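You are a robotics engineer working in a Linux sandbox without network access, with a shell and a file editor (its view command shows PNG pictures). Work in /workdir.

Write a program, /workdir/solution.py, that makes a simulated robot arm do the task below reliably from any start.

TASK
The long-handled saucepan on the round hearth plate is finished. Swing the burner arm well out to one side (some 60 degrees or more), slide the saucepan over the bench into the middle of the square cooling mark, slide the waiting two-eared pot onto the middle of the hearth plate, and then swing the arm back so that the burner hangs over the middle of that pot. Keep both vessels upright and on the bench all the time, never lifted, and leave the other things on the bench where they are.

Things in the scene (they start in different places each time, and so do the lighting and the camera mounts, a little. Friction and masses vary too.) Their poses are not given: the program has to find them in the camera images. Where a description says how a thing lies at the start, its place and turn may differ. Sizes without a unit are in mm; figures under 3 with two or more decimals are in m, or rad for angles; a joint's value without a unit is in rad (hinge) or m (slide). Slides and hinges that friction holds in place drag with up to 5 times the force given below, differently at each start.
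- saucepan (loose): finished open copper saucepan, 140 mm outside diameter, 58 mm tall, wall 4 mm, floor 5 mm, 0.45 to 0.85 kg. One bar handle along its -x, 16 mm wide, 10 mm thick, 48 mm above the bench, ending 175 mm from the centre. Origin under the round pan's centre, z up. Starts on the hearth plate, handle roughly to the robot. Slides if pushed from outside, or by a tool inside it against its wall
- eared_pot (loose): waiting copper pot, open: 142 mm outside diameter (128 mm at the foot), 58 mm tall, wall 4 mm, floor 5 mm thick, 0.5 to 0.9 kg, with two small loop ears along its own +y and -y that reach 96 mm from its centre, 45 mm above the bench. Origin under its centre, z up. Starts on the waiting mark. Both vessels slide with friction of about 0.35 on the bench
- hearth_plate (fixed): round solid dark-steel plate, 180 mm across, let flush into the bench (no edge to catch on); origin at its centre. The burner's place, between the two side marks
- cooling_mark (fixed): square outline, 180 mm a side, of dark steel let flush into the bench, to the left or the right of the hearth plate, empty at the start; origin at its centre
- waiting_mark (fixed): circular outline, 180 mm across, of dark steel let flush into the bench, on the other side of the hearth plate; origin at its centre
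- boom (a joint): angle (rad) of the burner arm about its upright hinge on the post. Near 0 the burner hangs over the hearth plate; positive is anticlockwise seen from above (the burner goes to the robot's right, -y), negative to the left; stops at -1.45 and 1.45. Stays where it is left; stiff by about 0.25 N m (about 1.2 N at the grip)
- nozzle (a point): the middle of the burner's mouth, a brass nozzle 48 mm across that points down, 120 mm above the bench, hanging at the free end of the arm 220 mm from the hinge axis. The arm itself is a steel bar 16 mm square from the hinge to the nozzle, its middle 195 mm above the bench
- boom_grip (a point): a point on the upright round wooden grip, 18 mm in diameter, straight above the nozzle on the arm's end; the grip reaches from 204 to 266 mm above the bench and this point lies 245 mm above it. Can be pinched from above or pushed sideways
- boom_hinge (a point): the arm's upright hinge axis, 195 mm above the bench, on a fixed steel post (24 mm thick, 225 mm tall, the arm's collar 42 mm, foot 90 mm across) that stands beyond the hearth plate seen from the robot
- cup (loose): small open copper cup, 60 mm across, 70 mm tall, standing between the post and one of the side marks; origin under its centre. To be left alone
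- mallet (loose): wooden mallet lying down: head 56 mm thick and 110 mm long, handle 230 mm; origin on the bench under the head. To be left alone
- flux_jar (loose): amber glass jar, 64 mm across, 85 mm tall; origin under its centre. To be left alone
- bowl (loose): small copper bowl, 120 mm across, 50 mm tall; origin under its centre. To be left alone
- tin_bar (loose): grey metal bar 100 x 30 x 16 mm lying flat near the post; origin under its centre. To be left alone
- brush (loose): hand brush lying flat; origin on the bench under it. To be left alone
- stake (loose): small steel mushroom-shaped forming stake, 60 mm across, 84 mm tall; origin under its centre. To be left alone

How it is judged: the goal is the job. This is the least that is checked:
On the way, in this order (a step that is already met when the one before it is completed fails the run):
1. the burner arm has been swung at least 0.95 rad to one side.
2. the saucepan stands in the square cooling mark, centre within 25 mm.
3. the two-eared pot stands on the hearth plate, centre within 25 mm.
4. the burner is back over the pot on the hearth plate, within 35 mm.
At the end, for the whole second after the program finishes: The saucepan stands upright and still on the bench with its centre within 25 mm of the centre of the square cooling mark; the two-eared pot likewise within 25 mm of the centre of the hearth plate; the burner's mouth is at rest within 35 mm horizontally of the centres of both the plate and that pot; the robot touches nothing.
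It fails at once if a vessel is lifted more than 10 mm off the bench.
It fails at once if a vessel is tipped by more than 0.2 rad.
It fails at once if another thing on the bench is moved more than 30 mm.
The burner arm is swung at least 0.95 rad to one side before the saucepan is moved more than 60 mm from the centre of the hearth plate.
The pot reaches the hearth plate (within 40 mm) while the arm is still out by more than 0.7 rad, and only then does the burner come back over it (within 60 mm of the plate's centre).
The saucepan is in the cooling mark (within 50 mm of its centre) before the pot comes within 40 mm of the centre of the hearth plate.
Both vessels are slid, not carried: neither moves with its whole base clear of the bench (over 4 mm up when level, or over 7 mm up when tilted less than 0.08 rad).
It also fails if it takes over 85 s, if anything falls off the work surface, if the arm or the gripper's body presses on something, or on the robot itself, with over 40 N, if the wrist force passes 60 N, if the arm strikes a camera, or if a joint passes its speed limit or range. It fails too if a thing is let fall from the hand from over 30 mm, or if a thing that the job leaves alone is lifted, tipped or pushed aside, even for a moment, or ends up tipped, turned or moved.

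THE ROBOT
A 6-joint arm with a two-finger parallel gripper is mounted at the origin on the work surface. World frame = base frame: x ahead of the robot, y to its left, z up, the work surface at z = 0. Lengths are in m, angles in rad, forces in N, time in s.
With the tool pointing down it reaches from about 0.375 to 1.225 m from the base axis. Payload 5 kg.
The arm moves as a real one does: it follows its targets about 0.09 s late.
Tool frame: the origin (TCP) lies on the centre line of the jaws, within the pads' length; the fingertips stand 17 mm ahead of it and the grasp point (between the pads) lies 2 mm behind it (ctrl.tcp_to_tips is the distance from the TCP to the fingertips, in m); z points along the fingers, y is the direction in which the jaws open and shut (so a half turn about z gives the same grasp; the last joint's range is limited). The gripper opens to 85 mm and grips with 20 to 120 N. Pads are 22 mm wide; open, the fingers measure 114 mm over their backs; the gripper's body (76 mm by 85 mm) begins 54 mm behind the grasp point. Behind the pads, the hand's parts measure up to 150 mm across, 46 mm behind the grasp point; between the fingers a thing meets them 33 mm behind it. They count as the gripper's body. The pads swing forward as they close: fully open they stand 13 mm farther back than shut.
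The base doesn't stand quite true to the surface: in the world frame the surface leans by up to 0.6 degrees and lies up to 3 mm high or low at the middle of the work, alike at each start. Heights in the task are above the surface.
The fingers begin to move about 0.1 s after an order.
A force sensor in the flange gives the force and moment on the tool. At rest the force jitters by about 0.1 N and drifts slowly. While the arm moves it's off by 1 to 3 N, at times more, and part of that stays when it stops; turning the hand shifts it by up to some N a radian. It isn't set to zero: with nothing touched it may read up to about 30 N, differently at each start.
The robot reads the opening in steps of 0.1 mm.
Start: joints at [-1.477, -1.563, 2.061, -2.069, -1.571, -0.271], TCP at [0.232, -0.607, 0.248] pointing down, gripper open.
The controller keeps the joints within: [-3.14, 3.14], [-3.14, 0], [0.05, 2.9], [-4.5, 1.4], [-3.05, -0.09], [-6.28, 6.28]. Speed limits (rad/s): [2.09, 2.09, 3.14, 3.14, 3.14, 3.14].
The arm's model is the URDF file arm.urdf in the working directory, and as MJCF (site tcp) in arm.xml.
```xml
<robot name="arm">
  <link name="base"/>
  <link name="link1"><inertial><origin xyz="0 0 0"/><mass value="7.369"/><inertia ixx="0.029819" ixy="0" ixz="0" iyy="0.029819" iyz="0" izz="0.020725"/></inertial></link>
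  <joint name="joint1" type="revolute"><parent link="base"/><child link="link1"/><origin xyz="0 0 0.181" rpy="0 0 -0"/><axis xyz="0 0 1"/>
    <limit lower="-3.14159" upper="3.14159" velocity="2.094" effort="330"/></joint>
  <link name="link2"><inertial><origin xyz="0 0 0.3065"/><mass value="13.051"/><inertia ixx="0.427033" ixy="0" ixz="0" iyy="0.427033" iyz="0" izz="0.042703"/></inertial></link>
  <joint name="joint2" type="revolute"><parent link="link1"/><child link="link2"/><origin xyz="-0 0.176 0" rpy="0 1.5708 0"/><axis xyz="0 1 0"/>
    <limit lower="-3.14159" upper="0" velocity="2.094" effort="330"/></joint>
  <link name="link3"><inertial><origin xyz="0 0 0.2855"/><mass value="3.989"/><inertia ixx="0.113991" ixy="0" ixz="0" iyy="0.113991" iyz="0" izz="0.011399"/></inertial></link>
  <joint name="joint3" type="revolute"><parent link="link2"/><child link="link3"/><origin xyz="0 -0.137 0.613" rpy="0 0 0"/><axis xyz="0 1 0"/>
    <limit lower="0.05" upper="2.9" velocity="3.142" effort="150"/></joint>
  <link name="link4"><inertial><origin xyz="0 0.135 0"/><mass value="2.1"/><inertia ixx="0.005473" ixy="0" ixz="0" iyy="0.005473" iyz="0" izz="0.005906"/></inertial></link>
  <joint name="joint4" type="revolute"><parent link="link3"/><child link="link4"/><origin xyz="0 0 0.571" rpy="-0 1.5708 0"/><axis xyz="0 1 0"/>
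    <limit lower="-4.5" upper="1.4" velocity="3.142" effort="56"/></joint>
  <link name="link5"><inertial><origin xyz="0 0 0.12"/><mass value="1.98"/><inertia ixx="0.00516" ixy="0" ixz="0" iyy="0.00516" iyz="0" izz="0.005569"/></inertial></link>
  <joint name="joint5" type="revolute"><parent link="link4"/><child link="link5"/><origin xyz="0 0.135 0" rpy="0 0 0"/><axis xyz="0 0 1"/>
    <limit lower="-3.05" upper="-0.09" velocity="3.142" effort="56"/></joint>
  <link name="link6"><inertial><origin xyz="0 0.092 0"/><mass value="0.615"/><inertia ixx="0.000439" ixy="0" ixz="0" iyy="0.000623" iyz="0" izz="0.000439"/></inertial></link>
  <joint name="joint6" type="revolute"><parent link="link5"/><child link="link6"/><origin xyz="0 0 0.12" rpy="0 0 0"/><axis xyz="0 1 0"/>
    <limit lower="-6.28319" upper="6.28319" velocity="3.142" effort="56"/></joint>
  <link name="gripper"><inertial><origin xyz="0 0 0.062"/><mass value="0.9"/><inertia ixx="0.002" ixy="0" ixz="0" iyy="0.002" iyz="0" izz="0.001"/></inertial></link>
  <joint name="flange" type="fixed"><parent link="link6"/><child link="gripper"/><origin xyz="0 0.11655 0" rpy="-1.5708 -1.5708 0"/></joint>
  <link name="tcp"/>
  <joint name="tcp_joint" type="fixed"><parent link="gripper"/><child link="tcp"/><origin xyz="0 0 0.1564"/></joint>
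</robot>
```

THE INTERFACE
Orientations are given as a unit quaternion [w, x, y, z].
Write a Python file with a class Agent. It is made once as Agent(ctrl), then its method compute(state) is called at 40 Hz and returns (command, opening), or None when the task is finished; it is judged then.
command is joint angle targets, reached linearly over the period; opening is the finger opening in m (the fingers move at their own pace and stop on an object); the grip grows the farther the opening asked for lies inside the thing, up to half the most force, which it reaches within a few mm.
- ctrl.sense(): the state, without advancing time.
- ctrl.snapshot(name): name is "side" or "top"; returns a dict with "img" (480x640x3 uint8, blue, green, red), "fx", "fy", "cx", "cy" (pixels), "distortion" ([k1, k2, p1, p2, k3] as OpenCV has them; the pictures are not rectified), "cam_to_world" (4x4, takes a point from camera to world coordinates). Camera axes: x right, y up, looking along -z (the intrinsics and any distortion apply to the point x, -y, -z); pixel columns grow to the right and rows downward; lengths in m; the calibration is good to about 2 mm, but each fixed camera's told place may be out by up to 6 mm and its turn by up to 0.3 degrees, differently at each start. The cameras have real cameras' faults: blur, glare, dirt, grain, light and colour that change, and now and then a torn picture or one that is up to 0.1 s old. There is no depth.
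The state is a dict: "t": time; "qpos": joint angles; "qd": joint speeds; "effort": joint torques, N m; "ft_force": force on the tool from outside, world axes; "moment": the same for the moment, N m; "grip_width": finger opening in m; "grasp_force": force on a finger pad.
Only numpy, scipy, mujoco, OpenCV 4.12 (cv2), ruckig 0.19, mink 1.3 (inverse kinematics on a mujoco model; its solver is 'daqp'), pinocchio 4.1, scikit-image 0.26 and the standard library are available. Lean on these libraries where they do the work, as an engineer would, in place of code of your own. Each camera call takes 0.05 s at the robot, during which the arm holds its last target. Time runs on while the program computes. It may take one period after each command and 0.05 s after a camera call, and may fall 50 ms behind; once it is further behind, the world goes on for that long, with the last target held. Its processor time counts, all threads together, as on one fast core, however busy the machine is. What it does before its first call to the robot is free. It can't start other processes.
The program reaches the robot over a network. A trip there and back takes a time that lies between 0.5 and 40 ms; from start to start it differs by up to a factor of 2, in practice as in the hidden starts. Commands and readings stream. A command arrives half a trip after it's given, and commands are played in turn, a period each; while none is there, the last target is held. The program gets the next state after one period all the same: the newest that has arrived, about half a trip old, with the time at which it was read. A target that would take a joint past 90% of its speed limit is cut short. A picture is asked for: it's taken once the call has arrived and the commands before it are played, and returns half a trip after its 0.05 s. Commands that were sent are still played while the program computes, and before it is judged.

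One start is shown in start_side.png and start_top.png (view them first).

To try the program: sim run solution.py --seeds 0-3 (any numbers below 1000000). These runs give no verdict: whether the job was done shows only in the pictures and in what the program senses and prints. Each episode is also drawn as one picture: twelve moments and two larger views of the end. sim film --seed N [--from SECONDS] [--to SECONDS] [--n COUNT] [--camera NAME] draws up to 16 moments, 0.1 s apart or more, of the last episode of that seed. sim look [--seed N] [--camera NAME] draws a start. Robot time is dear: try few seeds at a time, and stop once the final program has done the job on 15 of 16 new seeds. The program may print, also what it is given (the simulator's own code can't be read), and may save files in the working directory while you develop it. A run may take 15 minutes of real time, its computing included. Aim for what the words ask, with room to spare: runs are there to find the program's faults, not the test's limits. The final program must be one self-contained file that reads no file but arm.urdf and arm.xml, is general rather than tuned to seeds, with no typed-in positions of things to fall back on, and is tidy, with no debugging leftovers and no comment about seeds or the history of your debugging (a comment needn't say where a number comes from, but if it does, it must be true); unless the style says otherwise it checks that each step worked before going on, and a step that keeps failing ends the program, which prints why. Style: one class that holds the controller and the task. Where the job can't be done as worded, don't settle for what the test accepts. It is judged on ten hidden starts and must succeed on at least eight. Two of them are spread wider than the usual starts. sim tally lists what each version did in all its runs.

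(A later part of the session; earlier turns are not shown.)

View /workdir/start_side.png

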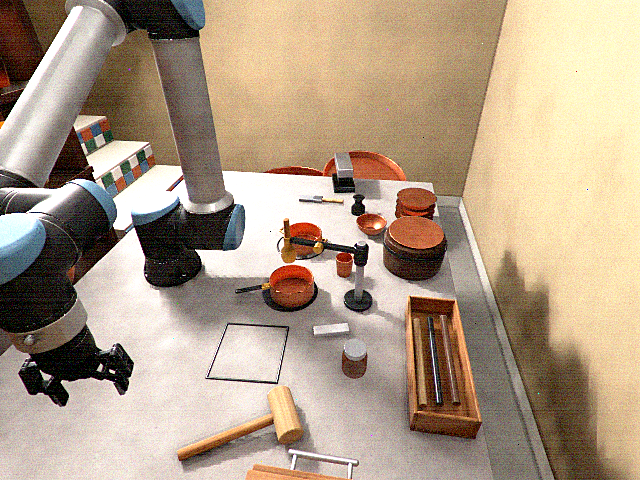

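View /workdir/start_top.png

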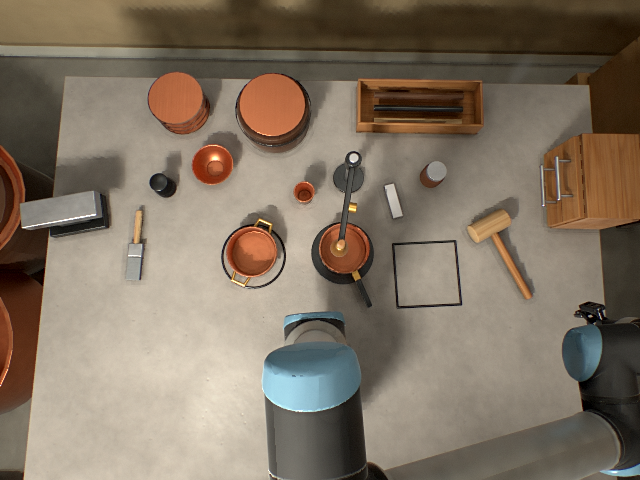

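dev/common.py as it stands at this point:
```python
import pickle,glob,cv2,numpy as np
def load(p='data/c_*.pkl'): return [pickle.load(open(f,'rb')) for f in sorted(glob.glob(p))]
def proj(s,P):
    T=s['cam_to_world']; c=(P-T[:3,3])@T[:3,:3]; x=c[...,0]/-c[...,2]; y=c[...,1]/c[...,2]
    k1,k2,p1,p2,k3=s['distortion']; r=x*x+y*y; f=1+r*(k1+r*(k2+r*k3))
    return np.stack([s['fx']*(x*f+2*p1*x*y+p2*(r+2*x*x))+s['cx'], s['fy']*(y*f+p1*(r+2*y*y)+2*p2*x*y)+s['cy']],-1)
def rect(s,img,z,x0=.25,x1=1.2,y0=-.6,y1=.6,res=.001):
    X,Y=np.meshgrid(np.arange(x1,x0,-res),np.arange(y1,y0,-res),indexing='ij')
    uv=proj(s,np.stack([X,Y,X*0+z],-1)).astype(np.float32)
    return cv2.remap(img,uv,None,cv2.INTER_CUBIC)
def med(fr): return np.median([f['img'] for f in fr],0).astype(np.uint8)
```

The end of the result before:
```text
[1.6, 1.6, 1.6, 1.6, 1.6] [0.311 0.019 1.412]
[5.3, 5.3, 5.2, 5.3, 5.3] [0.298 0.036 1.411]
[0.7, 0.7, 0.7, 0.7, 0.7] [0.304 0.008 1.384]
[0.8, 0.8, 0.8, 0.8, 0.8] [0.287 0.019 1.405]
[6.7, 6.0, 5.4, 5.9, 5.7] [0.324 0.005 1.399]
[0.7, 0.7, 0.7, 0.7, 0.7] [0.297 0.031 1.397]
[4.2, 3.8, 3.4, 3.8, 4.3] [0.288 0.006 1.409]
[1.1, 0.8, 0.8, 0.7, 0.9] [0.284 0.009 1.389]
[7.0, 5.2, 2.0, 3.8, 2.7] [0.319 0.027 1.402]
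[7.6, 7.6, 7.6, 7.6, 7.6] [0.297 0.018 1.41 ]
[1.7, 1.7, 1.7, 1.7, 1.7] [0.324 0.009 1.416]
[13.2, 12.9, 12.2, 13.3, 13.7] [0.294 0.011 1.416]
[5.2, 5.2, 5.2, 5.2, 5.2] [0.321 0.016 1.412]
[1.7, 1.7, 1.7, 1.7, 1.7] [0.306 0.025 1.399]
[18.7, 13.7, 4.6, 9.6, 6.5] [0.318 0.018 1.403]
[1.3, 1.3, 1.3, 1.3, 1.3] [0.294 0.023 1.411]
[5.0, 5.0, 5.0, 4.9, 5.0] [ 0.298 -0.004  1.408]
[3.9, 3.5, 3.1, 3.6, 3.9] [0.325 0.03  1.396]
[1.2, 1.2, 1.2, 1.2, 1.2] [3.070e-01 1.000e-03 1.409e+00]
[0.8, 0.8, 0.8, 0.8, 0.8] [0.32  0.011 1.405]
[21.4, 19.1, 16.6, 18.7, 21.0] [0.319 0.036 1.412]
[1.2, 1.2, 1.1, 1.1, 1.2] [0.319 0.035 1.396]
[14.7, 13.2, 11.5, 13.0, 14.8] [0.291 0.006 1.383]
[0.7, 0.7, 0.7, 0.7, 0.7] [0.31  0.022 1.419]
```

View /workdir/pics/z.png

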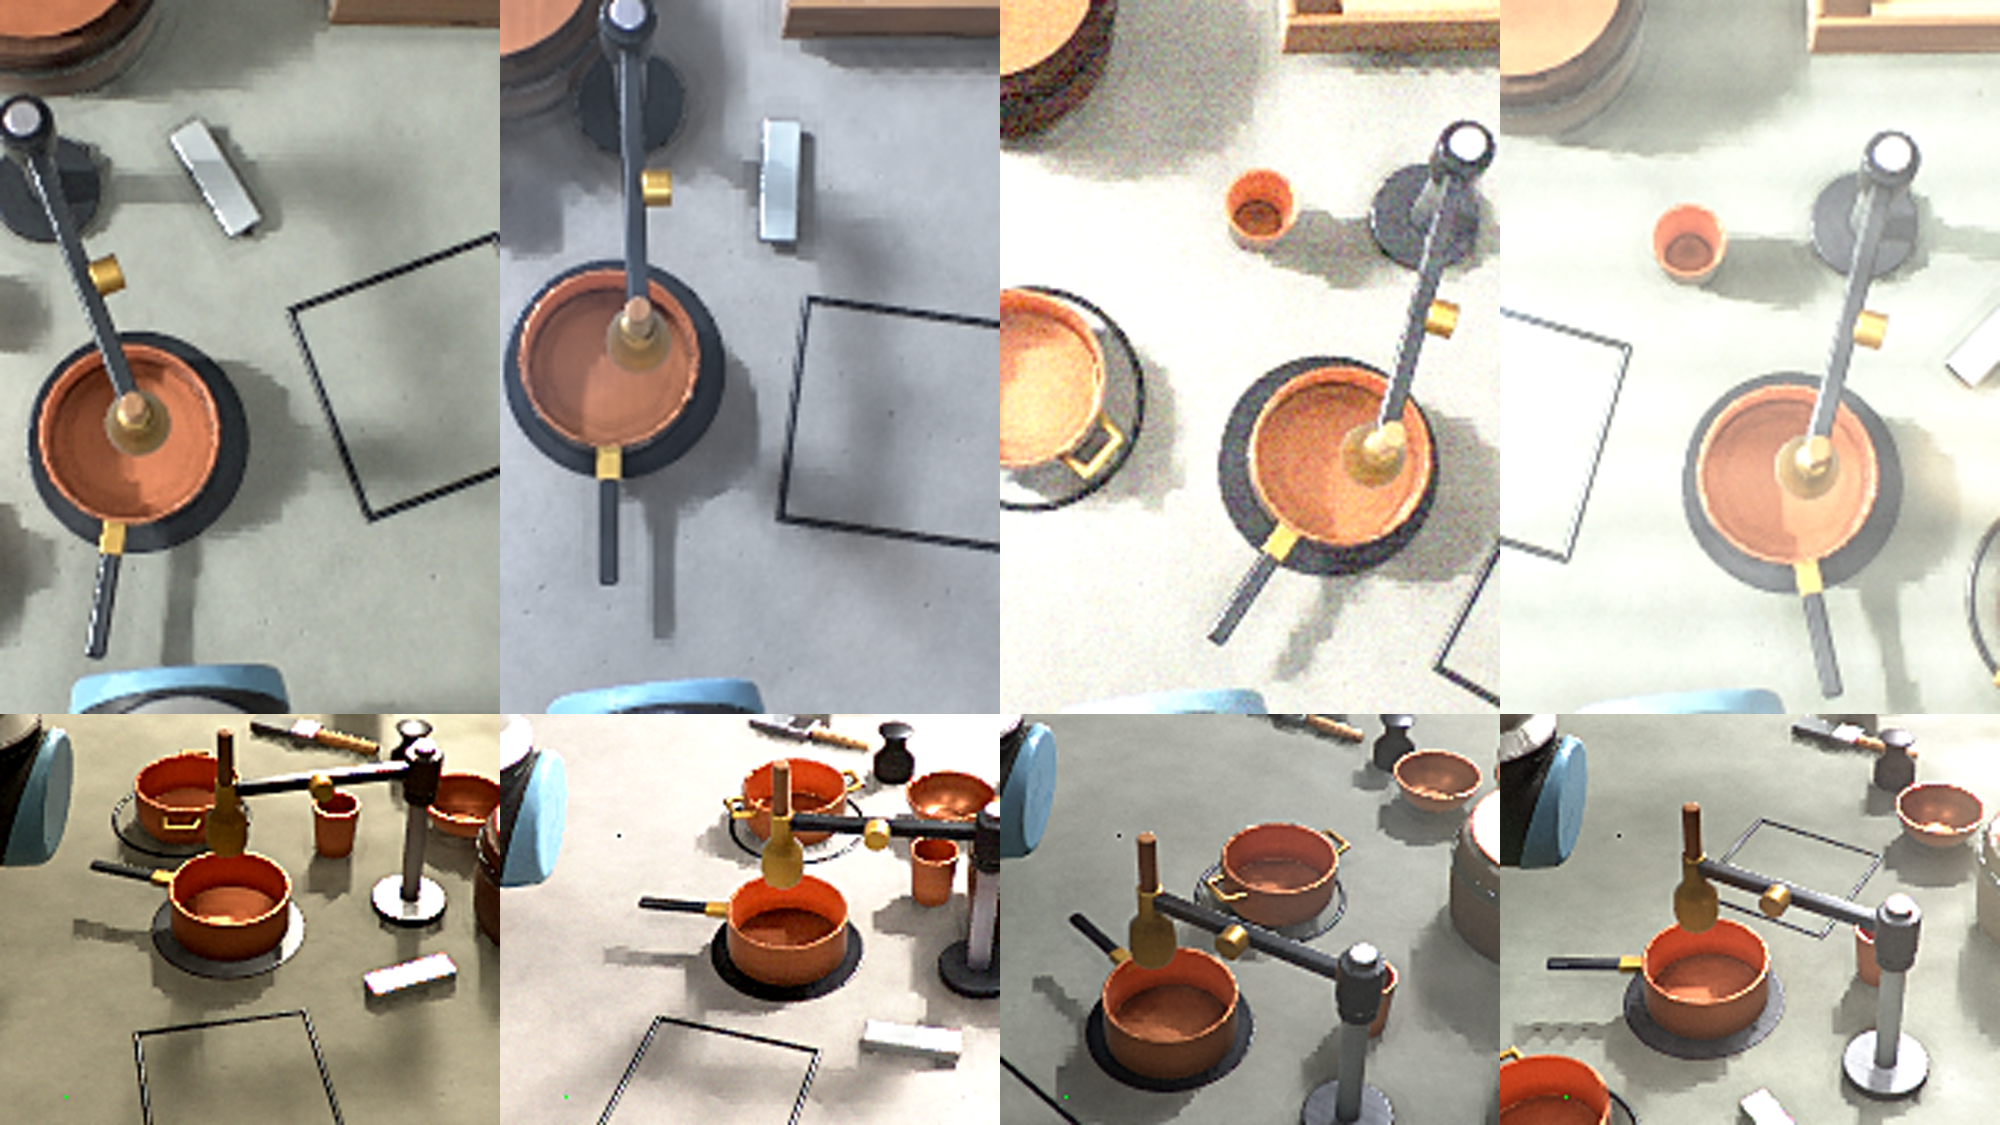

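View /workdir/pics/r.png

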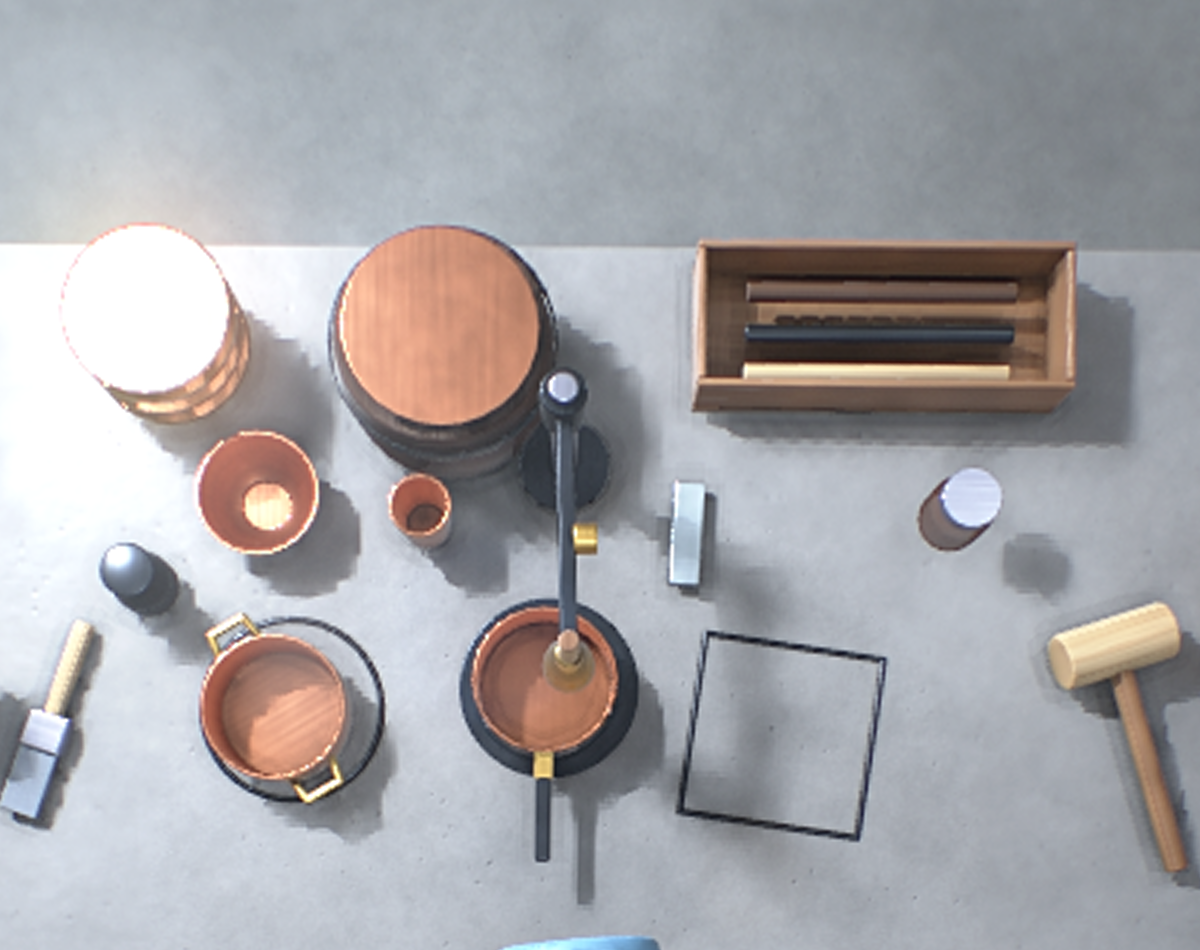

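```bash
cd /workdir; cat > solution.py <<'E'
"""Change the vessels at the hearth: burner out, saucepan off, pot on, burner back.

Things are found by fitting their known outlines to the top camera's picture. The burner arm is led
by its grip, held loosely between the pads. A vessel is drawn along by two spread fingers against the
inside of its leading wall, which centres it behind the hand and cannot lift it.
Lengths are in m, angles in rad, forces in N, times in s.
"""
import itertools

import cv2
import mink
import mujoco
import numpy as np
from ruckig import InputParameter, Ruckig, Trajectory
from scipy.ndimage import map_coordinates

PERIOD = 0.025

# The things.
MARK_HALF = 0.090
RIM_HEIGHT = 0.058
WALL = 0.004
VESSEL_RADII = {"saucepan": (0.070, 0.070), "pot": (0.064, 0.071)}  # outside, at foot and rim
BOOM_LENGTH = 0.220
BAR_HEIGHT, BAR_HALF = 0.195, 0.008
POST_DISCS = [(0.045, 0.008, -1), (0.021, 0.210, -1), (0.012, 0.225, 1)]  # radius, height, dark or bright
GRIP_HEIGHT, GRIP_DIAMETER = 0.245, 0.018

# The hand.
PAD_HALF_WIDTH = 0.011
FINGER_THICKNESS = 0.0145
GRIP_APPROACH_OPENING = 0.060
GRIP_LOOSE_OPENING = GRIP_DIAMETER + 0.003
GRIP_PINCH_OPENING = GRIP_DIAMETER - 0.002
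DRAW_OPENING = 0.045
DRAW_TIP_HEIGHT = 0.027
TRAVEL_HEIGHT = 0.330

# Limits on speed, acceleration and jerk along a path.
TRAVEL = (0.75, 1.6, 8.0)
APPROACH = (0.25, 0.8, 6.0)
CONTACT = (0.10, 0.3, 3.0)
FORCE_LIMIT = 22.0

# The job.
BOOM_OUT = 1.25
BOOM_OUT_LEAST = 1.10
PLACE_TOLERANCE = 0.010
BURNER_TOLERANCE = 0.015
TRIES = 3

# The pictures.
FRAMES = 5
SEARCH_X, SEARCH_Y, SEARCH_STEP = (0.20, 0.95), (-0.65, 0.65), 0.0025
EDGE_STEP = {"light": 0.08, "copper": 0.025}  # the least change in a channel that counts as an edge
LEAST_SUPPORT = 0.45


def unit(angle):
    return np.stack([np.cos(angle), np.sin(angle)], -1)


def bearing(vector):
    return np.arctan2(vector[..., 1], vector[..., 0])


def wrap(angle, period=2 * np.pi):
    return (angle + period / 2) % period - period / 2


def distance(a, b):
    return np.linalg.norm(a - b, axis=-1)


def grid(centre, spans, steps):
    """All points of a regular grid about centre, one a row."""
    axes = [c + step * np.arange(-round(span / step), round(span / step) + 1)
            for c, span, step in zip(centre, spans, steps)]
    return np.stack(np.meshgrid(*axes, indexing="ij"), -1).reshape(-1, len(axes))


class Agent:
    def __init__(self, ctrl):
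        self.ctrl = ctrl
        self.model = mujoco.MjModel.from_xml_path("arm.xml")
        self.arm = mink.Configuration(self.model)
        self.tool_task = mink.FrameTask("tcp", "site", position_cost=1.0, orientation_cost=1.0)
        self.steps = self.job()

    def compute(self, state):
        self.state = state
        try:
            return next(self.steps, None)
        except RuntimeError as failure:
            print(f"Stopped at {state['t']:.1f} s: {failure}")
            return None

    # ------------------------------------------------------------------ the task

    def job(self):
        self.arm.update(self.state["qpos"])
        tool = self.arm.get_transform_frame_to_world("tcp", "site")
        self.pose = np.append(tool.translation(), bearing(tool.rotation().as_matrix()[:, 1]))
        self.lookout = self.pose[:2].copy()
        self.opening = GRIP_APPROACH_OPENING
        self.camera_error = np.zeros(2)

        yield from self.observe(self.find_scene)
        yield from self.achieve("swing the burner out", lambda: self.swing(BOOM_OUT),
                                lambda: self.boom >= BOOM_OUT_LEAST)
        yield from self.place("saucepan", self.square)
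        yield from self.place("pot", self.plate)
        over_pot = self.boom_angle_to(self.vessels["pot"])
        yield from self.achieve("swing the burner back", lambda: self.swing(over_pot),
                                lambda: distance(self.nozzle(self.boom), self.vessels["pot"]) < BURNER_TOLERANCE)
        print(f"Done at {self.state['t']:.1f} s. Seen off centre: "
              f"saucepan {1000 * distance(self.vessels['saucepan'], self.square):.0f} mm, "
              f"pot {1000 * distance(self.vessels['pot'], self.plate):.0f} mm, "
              f"burner {1000 * distance(self.nozzle(self.boom), self.vessels['pot']):.0f} mm.")

    def achieve(self, name, action, achieved):
        """Act, then check from the lookout; try again from what is seen there if need be."""
        for _ in range(TRIES):
            trouble = yield from action()
            yield from self.travel(self.lookout)
            yield from self.observe(self.find_movables)
            if achieved():
                return
            trouble = trouble or "it ended out of place"
            print(f"Failed to {name}: {trouble}.")
        raise RuntimeError(f"could not {name} in {TRIES} tries: {trouble}")

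    def place(self, name, goal):
        yield from self.achieve(f"slide the {name} to its place", lambda: self.draw(name, goal),
                                lambda: distance(self.vessels[name], goal) < PLACE_TOLERANCE)

    def nozzle(self, angle):
        return self.hinge + BOOM_LENGTH * unit(self.boom_zero + angle)

    def boom_angle_to(self, point):
        return wrap(bearing(point - self.hinge) - self.boom_zero)

    def swing(self, goal):
        """Lead the burner arm to the angle goal. Returns what went wrong, if anything."""
        start = self.boom
        self.opening = GRIP_APPROACH_OPENING
        yield from self.travel(self.nozzle(start) - self.camera_error, self.boom_zero + start + np.pi / 2)
        trouble = yield from self.lead_grip(start, goal)
        self.opening = GRIP_APPROACH_OPENING
        yield from self.wait(0.4)
        yield from self.line([*self.pose[:2], TRAVEL_HEIGHT], APPROACH)
        return trouble

    def lead_grip(self, start, goal):
        if not (yield from self.line([*self.pose[:2], GRIP_HEIGHT], APPROACH, guarded=True)):
            return "the hand struck something on its way down to the grip"
        if not (yield from self.feel_grip()):
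            return "the grip was not between the pads"
        self.opening = GRIP_LOOSE_OPENING
        yield from self.wait(0.25)
        yaw = self.pose[3]

        def arc(share):
            turn = share * (goal - start)
            return np.array([*(self.nozzle(start + turn) - self.camera_error), GRIP_HEIGHT, yaw + turn])

        if not (yield from self.follow(arc, BOOM_LENGTH * abs(goal - start), CONTACT, guarded=True)):
            return "the burner arm was blocked"
        if not (yield from self.feel_grip()):
            return "the grip slipped out from between the pads"
        return None

    def feel_grip(self):
        """Pinch gently, which centres the grip in the jaws. Returns whether it is there."""
        while self.opening > GRIP_PINCH_OPENING:
            self.opening = max(GRIP_PINCH_OPENING, self.opening - 0.06 * PERIOD)
            yield self.command()
        yield from self.wait(0.35)
        return self.state["grasp_force"] > 2.0 and abs(self.state["grip_width"] - GRIP_DIAMETER) < 0.004

    def draw(self, name, goal):
        """Draw a vessel to goal by its inner wall. Returns what went wrong, if anything."""
        start = self.vessels[name]
        heading = bearing(goal - start)
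        foot, rim = VESSEL_RADII[name]
        inner = foot + (rim - foot) * DRAW_TIP_HEIGHT / RIM_HEIGHT - WALL
        lead = np.sqrt(inner ** 2 - (DRAW_OPENING / 2 + FINGER_THICKNESS) ** 2) - PAD_HALF_WIDTH
        height = DRAW_TIP_HEIGHT + self.ctrl.tcp_to_tips
        end = goal + lead * unit(heading) - self.camera_error

        self.opening = DRAW_OPENING
        yield from self.travel(start - self.camera_error, heading + np.pi / 2)
        trouble = None
        if not (yield from self.line([*self.pose[:2], height], APPROACH, guarded=True)):
            trouble = f"the hand struck something on its way down into the {name}"
        else:
            if not (yield from self.line([*end, height], CONTACT, guarded=True)):
                trouble = f"the {name} was blocked"
            yield from self.wait(0.15)
            centre = self.pose[:2] - lead * unit(heading)
            self.vessels[name] = centre + self.camera_error
            yield from self.line([*(centre + lead / 2 * unit(heading)), height], APPROACH)
        yield from self.line([*self.pose[:2], TRAVEL_HEIGHT], TRAVEL)
        return trouble

    # ------------------------------------------------------------------ moving
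    # A pose is (x, y, z, yaw) of the tool pointing down, yaw being the direction the jaws open in.

    def command(self):
        return self.arm.q.copy(), self.opening

    def wait(self, seconds):
        for _ in range(round(seconds / PERIOD)):
            yield self.command()

    def aim(self, pose):
        """Set the joint targets for a pose close to the last one."""
        cos, sin = unit(pose[3])
        rotation = mink.SO3.from_matrix(np.array([[-sin, cos, 0], [cos, sin, 0], [0, 0, -1.0]]))
        self.tool_task.set_target(mink.SE3.from_rotation_and_translation(rotation, pose[:3]))
        for _ in range(2):
            velocity = mink.solve_ik(self.arm, [self.tool_task], PERIOD, "daqp", damping=1e-6)
            self.arm.integrate_inplace(velocity, PERIOD)
        if np.linalg.norm(self.tool_task.compute_error(self.arm)) > 0.005:
            raise RuntimeError(f"the point {pose[:3].round(3)} is out of reach")
        self.pose = pose

    def follow(self, path, length, limits, guarded=False):
        """Move along path(0..1). A guarded move that meets a force backs off and returns False."""
        if length < 1e-4:
            return True
        request, profile = InputParameter(1), Trajectory(1)
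        request.target_position = [length]
        request.max_velocity, request.max_acceleration, request.max_jerk = ([limit] for limit in limits)
        Ruckig(1).calculate(request, profile)
        free_force = np.array(self.state["ft_force"])
        passed = [self.pose]
        for t in np.arange(PERIOD, profile.duration + PERIOD, PERIOD):
            if guarded and distance(self.state["ft_force"], free_force) > FORCE_LIMIT:
                for pose in passed[:-10:-1]:
                    self.aim(pose)
                    yield self.command()
                return False
            self.aim(path(profile.at_time(min(t, profile.duration))[0][0] / length))
            passed.append(self.pose)
            yield self.command()
        return True

    def line(self, point, limits, guarded=False):
        start, end = self.pose, np.append(point, self.pose[3])
        return (yield from self.follow(lambda share: start + share * (end - start),
                                       distance(start, end), limits, guarded))

    def travel(self, point, yaw=None):
        """Go round the base to point, above everything. Without a yaw the hand turns with the arm."""
        yield from self.line([*self.pose[:2], TRAVEL_HEIGHT], TRAVEL)
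        radii = np.linalg.norm([self.pose[:2], point], axis=1)
        start_bearing, start_yaw = bearing(self.pose), self.pose[3]
        turn = wrap(bearing(point) - start_bearing)
        twist = 0.0 if yaw is None else wrap(yaw - start_yaw - turn, np.pi)

        def path(share):
            place = np.interp(share, [0, 1], radii) * unit(start_bearing + share * turn)
            return np.array([*place, TRAVEL_HEIGHT, start_yaw + share * (turn + twist)])

        length = max(np.hypot(radii.mean() * turn, radii[1] - radii[0]), 0.5 * abs(turn), 0.35 * abs(twist))
        yield from self.follow(path, length, TRAVEL)
        yield from self.wait(0.2)

    # ------------------------------------------------------------------ seeing

    def observe(self, find):
        """Run find on a fresh picture, and on further ones while it cannot make something out."""
        for attempt in itertools.count(1):
            self.take_picture()
            try:
                find()
                break
            except LookupError as missing:
                if attempt == TRIES:
                    raise RuntimeError(f"cannot make out the {missing}") from missing
            yield from self.wait(0.4)
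        yield from self.wait(0.05)

    def take_picture(self):
        """The median of several frames, as a channel of log brightness and one of redness."""
        shots = [self.ctrl.snapshot("top") for _ in range(FRAMES)]
        self.camera = shots[0]
        image = np.sort([shot["img"] for shot in shots], axis=0)[FRAMES // 2].astype(np.float32)
        blue, green, red = cv2.split(cv2.GaussianBlur(image, (0, 0), 0.6))
        total = blue + green + red + 30
        self.channels = {"light": np.log(total), "copper": (red - green) / total}

    def pixels(self, xy, z):
        """Columns and rows at which the points xy at heights z are seen."""
        camera = self.camera
        frame = np.asarray(camera["cam_to_world"])
        points = np.concatenate([xy, np.broadcast_to(z, xy.shape[:-1])[..., None]], -1)
        local = (points - frame[:3, 3]) @ frame[:3, :3]
        x, y = -local[..., 0] / local[..., 2], local[..., 1] / local[..., 2]
        k1, k2, p1, p2, k3 = camera["distortion"]
        r2 = x * x + y * y
        scale = 1 + r2 * (k1 + r2 * (k2 + r2 * k3))
        return (camera["cx"] + camera["fx"] * (x * scale + 2 * p1 * x * y + p2 * (r2 + 2 * x * x)),
                camera["cy"] + camera["fy"] * (y * scale + 2 * p2 * x * y + p1 * (r2 + 2 * y * y)))

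    def sample(self, channel, xy, z):
        return map_coordinates(self.channels[channel], self.pixels(xy, z)[::-1], order=1, mode="nearest")

    def edge(self, channel, xy, z, outward, reach):
        """How much higher a channel is just inside an outline than just outside, in edge steps."""
        inside, outside = (self.sample(channel, xy + side * reach * outward, z) for side in (-1, 1))
        return (inside - outside) / EDGE_STEP[channel]

    def fit(self, name, evidence, candidates, step):
        """The candidate pose whose outline the picture supports best, refined on a finer grid.

        evidence(poses, reach) gives an edge strength for each pose and each point of the outline.
        """
        best = candidates[np.tanh(evidence(candidates, 0.004) / 2).mean(-1).argmax()]
        for scale in (1, 1 / 3):
            near = grid(best, scale * 1.5 * np.array(step), scale * 0.5 * np.array(step))
            best = near[np.arcsinh(evidence(near, 0.0025)).mean(-1).argmax()]
        if (evidence(best[None], 0.004) > 1).mean() < LEAST_SUPPORT:
            raise LookupError(name)
        return best

    def disc_evidence(self, centres, radius, z, reach, count=48):
        outward = unit(np.arange(count) * 2 * np.pi / count)
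        return self.edge("light", centres[:, None] + radius * outward, z, outward, reach)

    def bar_evidence(self, hinges, directions, reach):
        along = unit(directions)[:, None]
        across = unit(directions + np.pi / 2)[:, None]
        middle = hinges[:, None] + np.linspace(0.03, BOOM_LENGTH - 0.02, 24)[:, None] * along
        return -np.hstack([self.edge("light", middle + side * BAR_HALF * across, BAR_HEIGHT, side * across, reach)
                           for side in (-1, 1)])

    def find_scene(self):
        self.square = self.find_square()
        self.plate = self.find_plate()
        self.hinge = self.find_hinge()
        self.boom_zero = bearing(self.plate - self.hinge)
        across = 2 * self.plate - self.square
        self.vessels = {"saucepan": self.plate, "pot": self.find_vessel("pot", across, 0.13)}
        self.find_movables()

    def find_movables(self):
        self.vessels = {name: self.find_vessel(name, place, 0.06) for name, place in self.vessels.items()}
        self.boom = self.find_boom()

    def find_square(self):
        """Match a square of thin dark lines anywhere on the bench, at any turn."""
        bench = np.stack(np.meshgrid(np.arange(*SEARCH_X, SEARCH_STEP), np.arange(*SEARCH_Y, SEARCH_STEP),
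                                     indexing="ij"), -1)
        lines = cv2.morphologyEx(self.sample("light", bench, 0.0), cv2.MORPH_BLACKHAT, np.ones((7, 7), np.uint8))
        lines = np.tanh(lines / (3 * EDGE_STEP["light"]))
        half = MARK_HALF - 0.002

        def outline(turns, count):
            sides = np.repeat(np.arange(4) * np.pi / 2, count) + turns[:, None]
            along = np.tile(np.linspace(-0.9, 0.9, count), 4)[:, None]
            return half * (unit(sides) + along * unit(sides + np.pi / 2)), unit(sides)

        def evidence(poses, reach):
            offsets, outward = outline(poses[:, 2], 16)
            points = poses[:, None, :2] + offsets
            line, *flanks = (self.sample("light", points + side * 2 * reach * outward, 0.0) for side in (0, -1, 1))
            return (np.minimum(*flanks) - line) / EDGE_STEP["light"]

        turns = np.radians(np.arange(0, 90, 3))
        middle = int(1.5 * half / SEARCH_STEP)
        candidates = []
        for turn, offsets in zip(turns, outline(turns, 64)[0]):
            kernel = np.zeros((2 * middle + 1,) * 2, np.float32)
            np.add.at(kernel, tuple(np.round(offsets / SEARCH_STEP + middle).astype(int).T), 1)
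            match = cv2.filter2D(lines, -1, kernel, borderType=cv2.BORDER_CONSTANT)
            candidates.append([*bench.reshape(-1, 2)[match.argmax()], turn])
        return self.fit("cooling mark", evidence, np.array(candidates), (0.003, 0.003, 0.04))[:2]

    def find_plate(self):
        """The dark disc that lies next to the square, to its left or right."""
        places = grid(self.square, (0.22, 0.36), (0.005, 0.005))
        gap = distance(places, self.square)
        places = places[(gap > 2 * MARK_HALF) & (gap < 4 * MARK_HALF)]
        places = places[self.sample("copper", places, RIM_HEIGHT) > np.median(self.channels["copper"])]
        return self.fit("hearth plate", lambda poses, reach: -self.disc_evidence(poses, MARK_HALF, 0.0, reach),
                        places, (0.005, 0.005))

    def find_hinge(self):
        """The post and its bar, one burner arm's length beyond the plate."""
        def evidence(poses, reach):
            discs = [shade * self.disc_evidence(poses[:, :2], radius, z, reach, 16) for radius, z, shade in POST_DISCS]
            return np.hstack(discs + [self.bar_evidence(poses[:, :2], poses[:, 2], reach)])

        beyond, angle = grid((bearing(self.plate), 0), (0.9, 0.4), (0.015, 0.02)).T
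        candidates = np.column_stack([self.plate + BOOM_LENGTH * unit(beyond), beyond + np.pi + angle])
        return self.fit("burner's post", evidence, candidates, (0.004, 0.004, 0.02))[:2]

    def find_boom(self):
        return self.fit("burner arm",
                        lambda poses, reach: self.bar_evidence(self.hinge[None], self.boom_zero + poses[:, 0], reach),
                        grid([0], [1.5], [0.01]), [0.01])[0]

    def find_vessel(self, name, near, span):
        """Fit the copper silhouette: the rim, or the foot where it shows from under the rim."""
        foot, rim = VESSEL_RADII[name]
        eye = np.asarray(self.camera["cam_to_world"])[:3, 3]
        shrink = 1 - RIM_HEIGHT / eye[2]
        outward = unit(np.arange(60) * 2 * np.pi / 60)

        def evidence(centres, reach):
            foot_shift = ((1 - shrink) * (eye[:2] - centres))[:, None]
            foot_shows = (foot_shift * outward).sum(-1, keepdims=True) + shrink * foot > rim
            offsets = np.where(foot_shows, foot_shift + shrink * foot * outward, rim * outward)
            return self.edge("copper", centres[:, None] + offsets, RIM_HEIGHT, outward, reach)

        return self.fit(name, evidence, grid(near, (span, span), (0.004, 0.004)), (0.004, 0.004))
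E
cat > dev/vis.py <<'E'
import sys,time; sys.path.insert(0,'.')
from common import *
import solution as S
class C:
    tcp_to_tips=.017
    def __init__(s,fr): s.fr=fr; s.i=0
    def snapshot(s,n): s.i+=1; return s.fr[s.i%len(s.fr)]
class A(S.Agent):
    def fit(s,name,ev,c,st):
        b=super().fit(name,ev,c,st); s.sup[name]=round(float((ev(b[None],.004)>1).mean()),2); return b
def overlay(a,img,box=(160,520,100,370),k=2):
    x0,x1,y0,y1=box
    im=cv2.resize(img[y0:y1,x0:x1],None,fx=k,fy=k,interpolation=cv2.INTER_CUBIC)
    def circ(c,r,z,col,n=30):
        u,v=a.pixels(c+r*S.unit(np.arange(n)*2*np.pi/n),z)
        for p in zip((u-x0+.5)*k-.5,(v-y0+.5)*k-.5): cv2.circle(im,(round(p[0]),round(p[1])),1,col,-1)
    circ(a.square,.09,0,(255,0,0)); circ(a.plate,.09,0,(0,255,255))
    for n,p in a.vessels.items(): circ(p,.0705,.058,(0,255,0))
    circ(a.hinge,.012,.225,(0,0,255),8); circ(a.hinge,.045,.008,(0,0,255),16)
    circ(a.nozzle(a.boom),.009,.266,(255,0,0),6);circ(a.nozzle(a.boom),.024,.125,(255,255,0),10)
    return im
if __name__=='__main__':
  D=load(); ims=[]
  for i,d in enumerate(D):
    a=A(C(d['top'])); a.sup={}; t=time.process_time(); a.take_picture()
    try: a.find_scene()
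    except LookupError as e: print(i,'FAIL',e,a.sup); continue
    R=np.array([S.unit(a.boom_zero+np.pi),S.unit(a.boom_zero-np.pi/2)])
    f=lambda p:(1000*R@(p-a.plate)).round()
    print(i,'%.2f'%(time.process_time()-t),a.plate.round(3),'L %.1f z %.2f b %.2f'%(1000*S.distance(a.plate,a.hinge),S.wrap(a.boom_zero+np.pi),a.boom),f(a.square),f(a.vessels['pot']),f(a.vessels['saucepan']),list(a.sup.values()))
    im=overlay(a,med(d['top']))[:500,30:690]; im=im.copy(); cv2.putText(im,str(i),(5,20),0,.7,(0,255,0),2); ims.append(im)
  while len(ims)%12: ims.append(ims[0]*0)
  for k in range(0,len(ims),12): cv2.imwrite(f'pics/v{k}.png',np.vstack([np.hstack(ims[j:j+3]) for j in range(k,k+12,3)]))
E
python dev/vis.py
```

```text
0 0.82 [0.439 0.056] L 220.2 z 0.37 b 0.03 [ -31. -244.] [-17. 233.] [4. 2.] [1.0, 0.94, 0.77, 0.95, 0.98, 0.6]
1 0.84 [0.448 0.042] L 220.0 z 0.03 b 0.12 [ -30. -243.] [-38. 257.] [ 4. -3.] [1.0, 0.96, 0.83, 1.0, 0.97, 0.79]
2 0.81 [ 0.465 -0.007] L 219.4 z 0.08 b 0.14 [ -25. -252.] [-29. 237.] [-7.  1.] [1.0, 0.96, 0.75, 1.0, 0.97, 0.65]
3 FAIL burner arm {'cooling mark': 1.0, 'hearth plate': 0.94, "burner's post": 0.47, 'pot': 1.0, 'saucepan': 0.97}
4 0.84 [ 0.469 -0.158] L 218.8 z 0.07 b 0.02 [ -29. -251.] [-26. 250.] [9. 1.] [0.94, 0.94, 0.85, 1.0, 0.98, 0.81]
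5 0.80 [0.512 0.051] L 218.6 z -0.08 b 0.65 [ -29. -236.] [-49. 259.] [2. 3.] [1.0, 0.92, 0.56, 0.98, 0.97, 0.52]
6 0.69 [0.498 0.045] L 218.0 z -0.05 b -1.20 [-22. 253.] [ -21. -258.] [ 9. -5.] [1.0, 0.94, 0.66, 1.0, 0.97, 0.56]
7 0.58 [0.506 0.064] L 217.3 z -0.09 b 0.01 [-26. 244.] [ -42. -245.] [8. 2.] [1.0, 0.94, 0.69, 1.0, 0.95, 0.67]
8 0.66 [0.495 0.036] L 219.3 z 0.07 b -1.36 [ -34. -253.] [-49. 241.] [4. 0.] [0.92, 0.96, 0.61, 1.0, 0.98, 0.48]
9 0.85 [ 0.449 -0.114] L 218.6 z -0.42 b 0.11 [ -38. -239.] [-40. 249.] [ 6. -8.] [1.0, 0.92, 0.79, 0.92, 0.97, 0.73]
10 0.90 [ 0.493 -0.08 ] L 217.5 z 0.09 b -0.03 [-32. 254.] [ -23. -242.] [ 5. -8.] [0.98, 0.85, 0.71, 1.0, 0.97, 0.65]
11 0.77 [ 0.423 -0.069] L 218.5 z -0.30 b 0.04 [-23. 245.] [ -33. -249.] [0. 4.] [0.72, 0.96, 0.74, 0.97, 0.97, 0.62]
12 FAIL burner arm {'cooling mark': 0.69, 'hearth plate': 0.96, "burner's post": 0.57, 'pot': 1.0, 'saucepan': 0.97}
13 FAIL burner arm {'cooling mark': 0.91, 'hearth plate': 0.94, "burner's post": 0.58, 'pot': 1.0, 'saucepan': 0.97}
14 0.68 [ 0.468 -0.046] L 219.3 z 0.14 b -0.09 [-32. 248.] [ -19. -241.] [3. 9.] [1.0, 0.96, 0.72, 1.0, 0.98, 0.58]
15 0.57 [0.509 0.071] L 218.8 z -0.15 b -0.80 [-36. 254.] [ -19. -238.] [-3.  2.] [0.73, 0.94, 0.62, 1.0, 0.97, 0.48]
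16 0.57 [ 0.464 -0.036] L 219.5 z -0.11 b -0.01 [-40. 251.] [ -42. -241.] [-6. -3.] [1.0, 0.94, 0.74, 1.0, 0.97, 0.58]
17 0.62 [0.458 0.064] L 219.0 z -0.14 b -0.01 [ -31. -243.] [-29. 244.] [-5. -3.] [1.0, 0.96, 0.75, 0.98, 0.97, 0.62]
18 0.71 [ 0.443 -0.042] L 217.9 z -0.15 b -0.06 [-33. 236.] [ -17. -232.] [ 3. -0.] [1.0, 0.94, 0.77, 1.0, 0.97, 0.6]
19 0.64 [0.503 0.086] L 216.5 z -0.14 b 0.03 [-37. 251.] [ -38. -239.] [-0.  3.] [0.98, 0.96, 0.69, 1.0, 0.97, 0.58]
20 0.70 [ 0.47  -0.085] L 219.8 z -0.14 b 0.04 [ -34. -252.] [-25. 244.] [-9. -5.] [0.75, 0.96, 0.76, 1.0, 0.97, 0.67]
21 0.63 [0.461 0.015] L 219.4 z 0.06 b -0.08 [-22. 247.] [ -45. -242.] [ 2. -6.] [0.8, 0.98, 0.76, 1.0, 0.97, 0.65]
22 0.63 [ 0.464 -0.028] L 218.8 z 0.15 b -0.01 [-39. 246.] [ -36. -259.] [-7. -5.] [0.92, 0.96, 0.76, 1.0, 0.97, 0.6]
23 0.64 [ 0.5   -0.064] L 218.1 z 0.10 b 0.07 [ -37. -253.] [-34. 247.] [-6.  7.] [1.0, 0.96, 0.76, 1.0, 0.97, 0.67]
```

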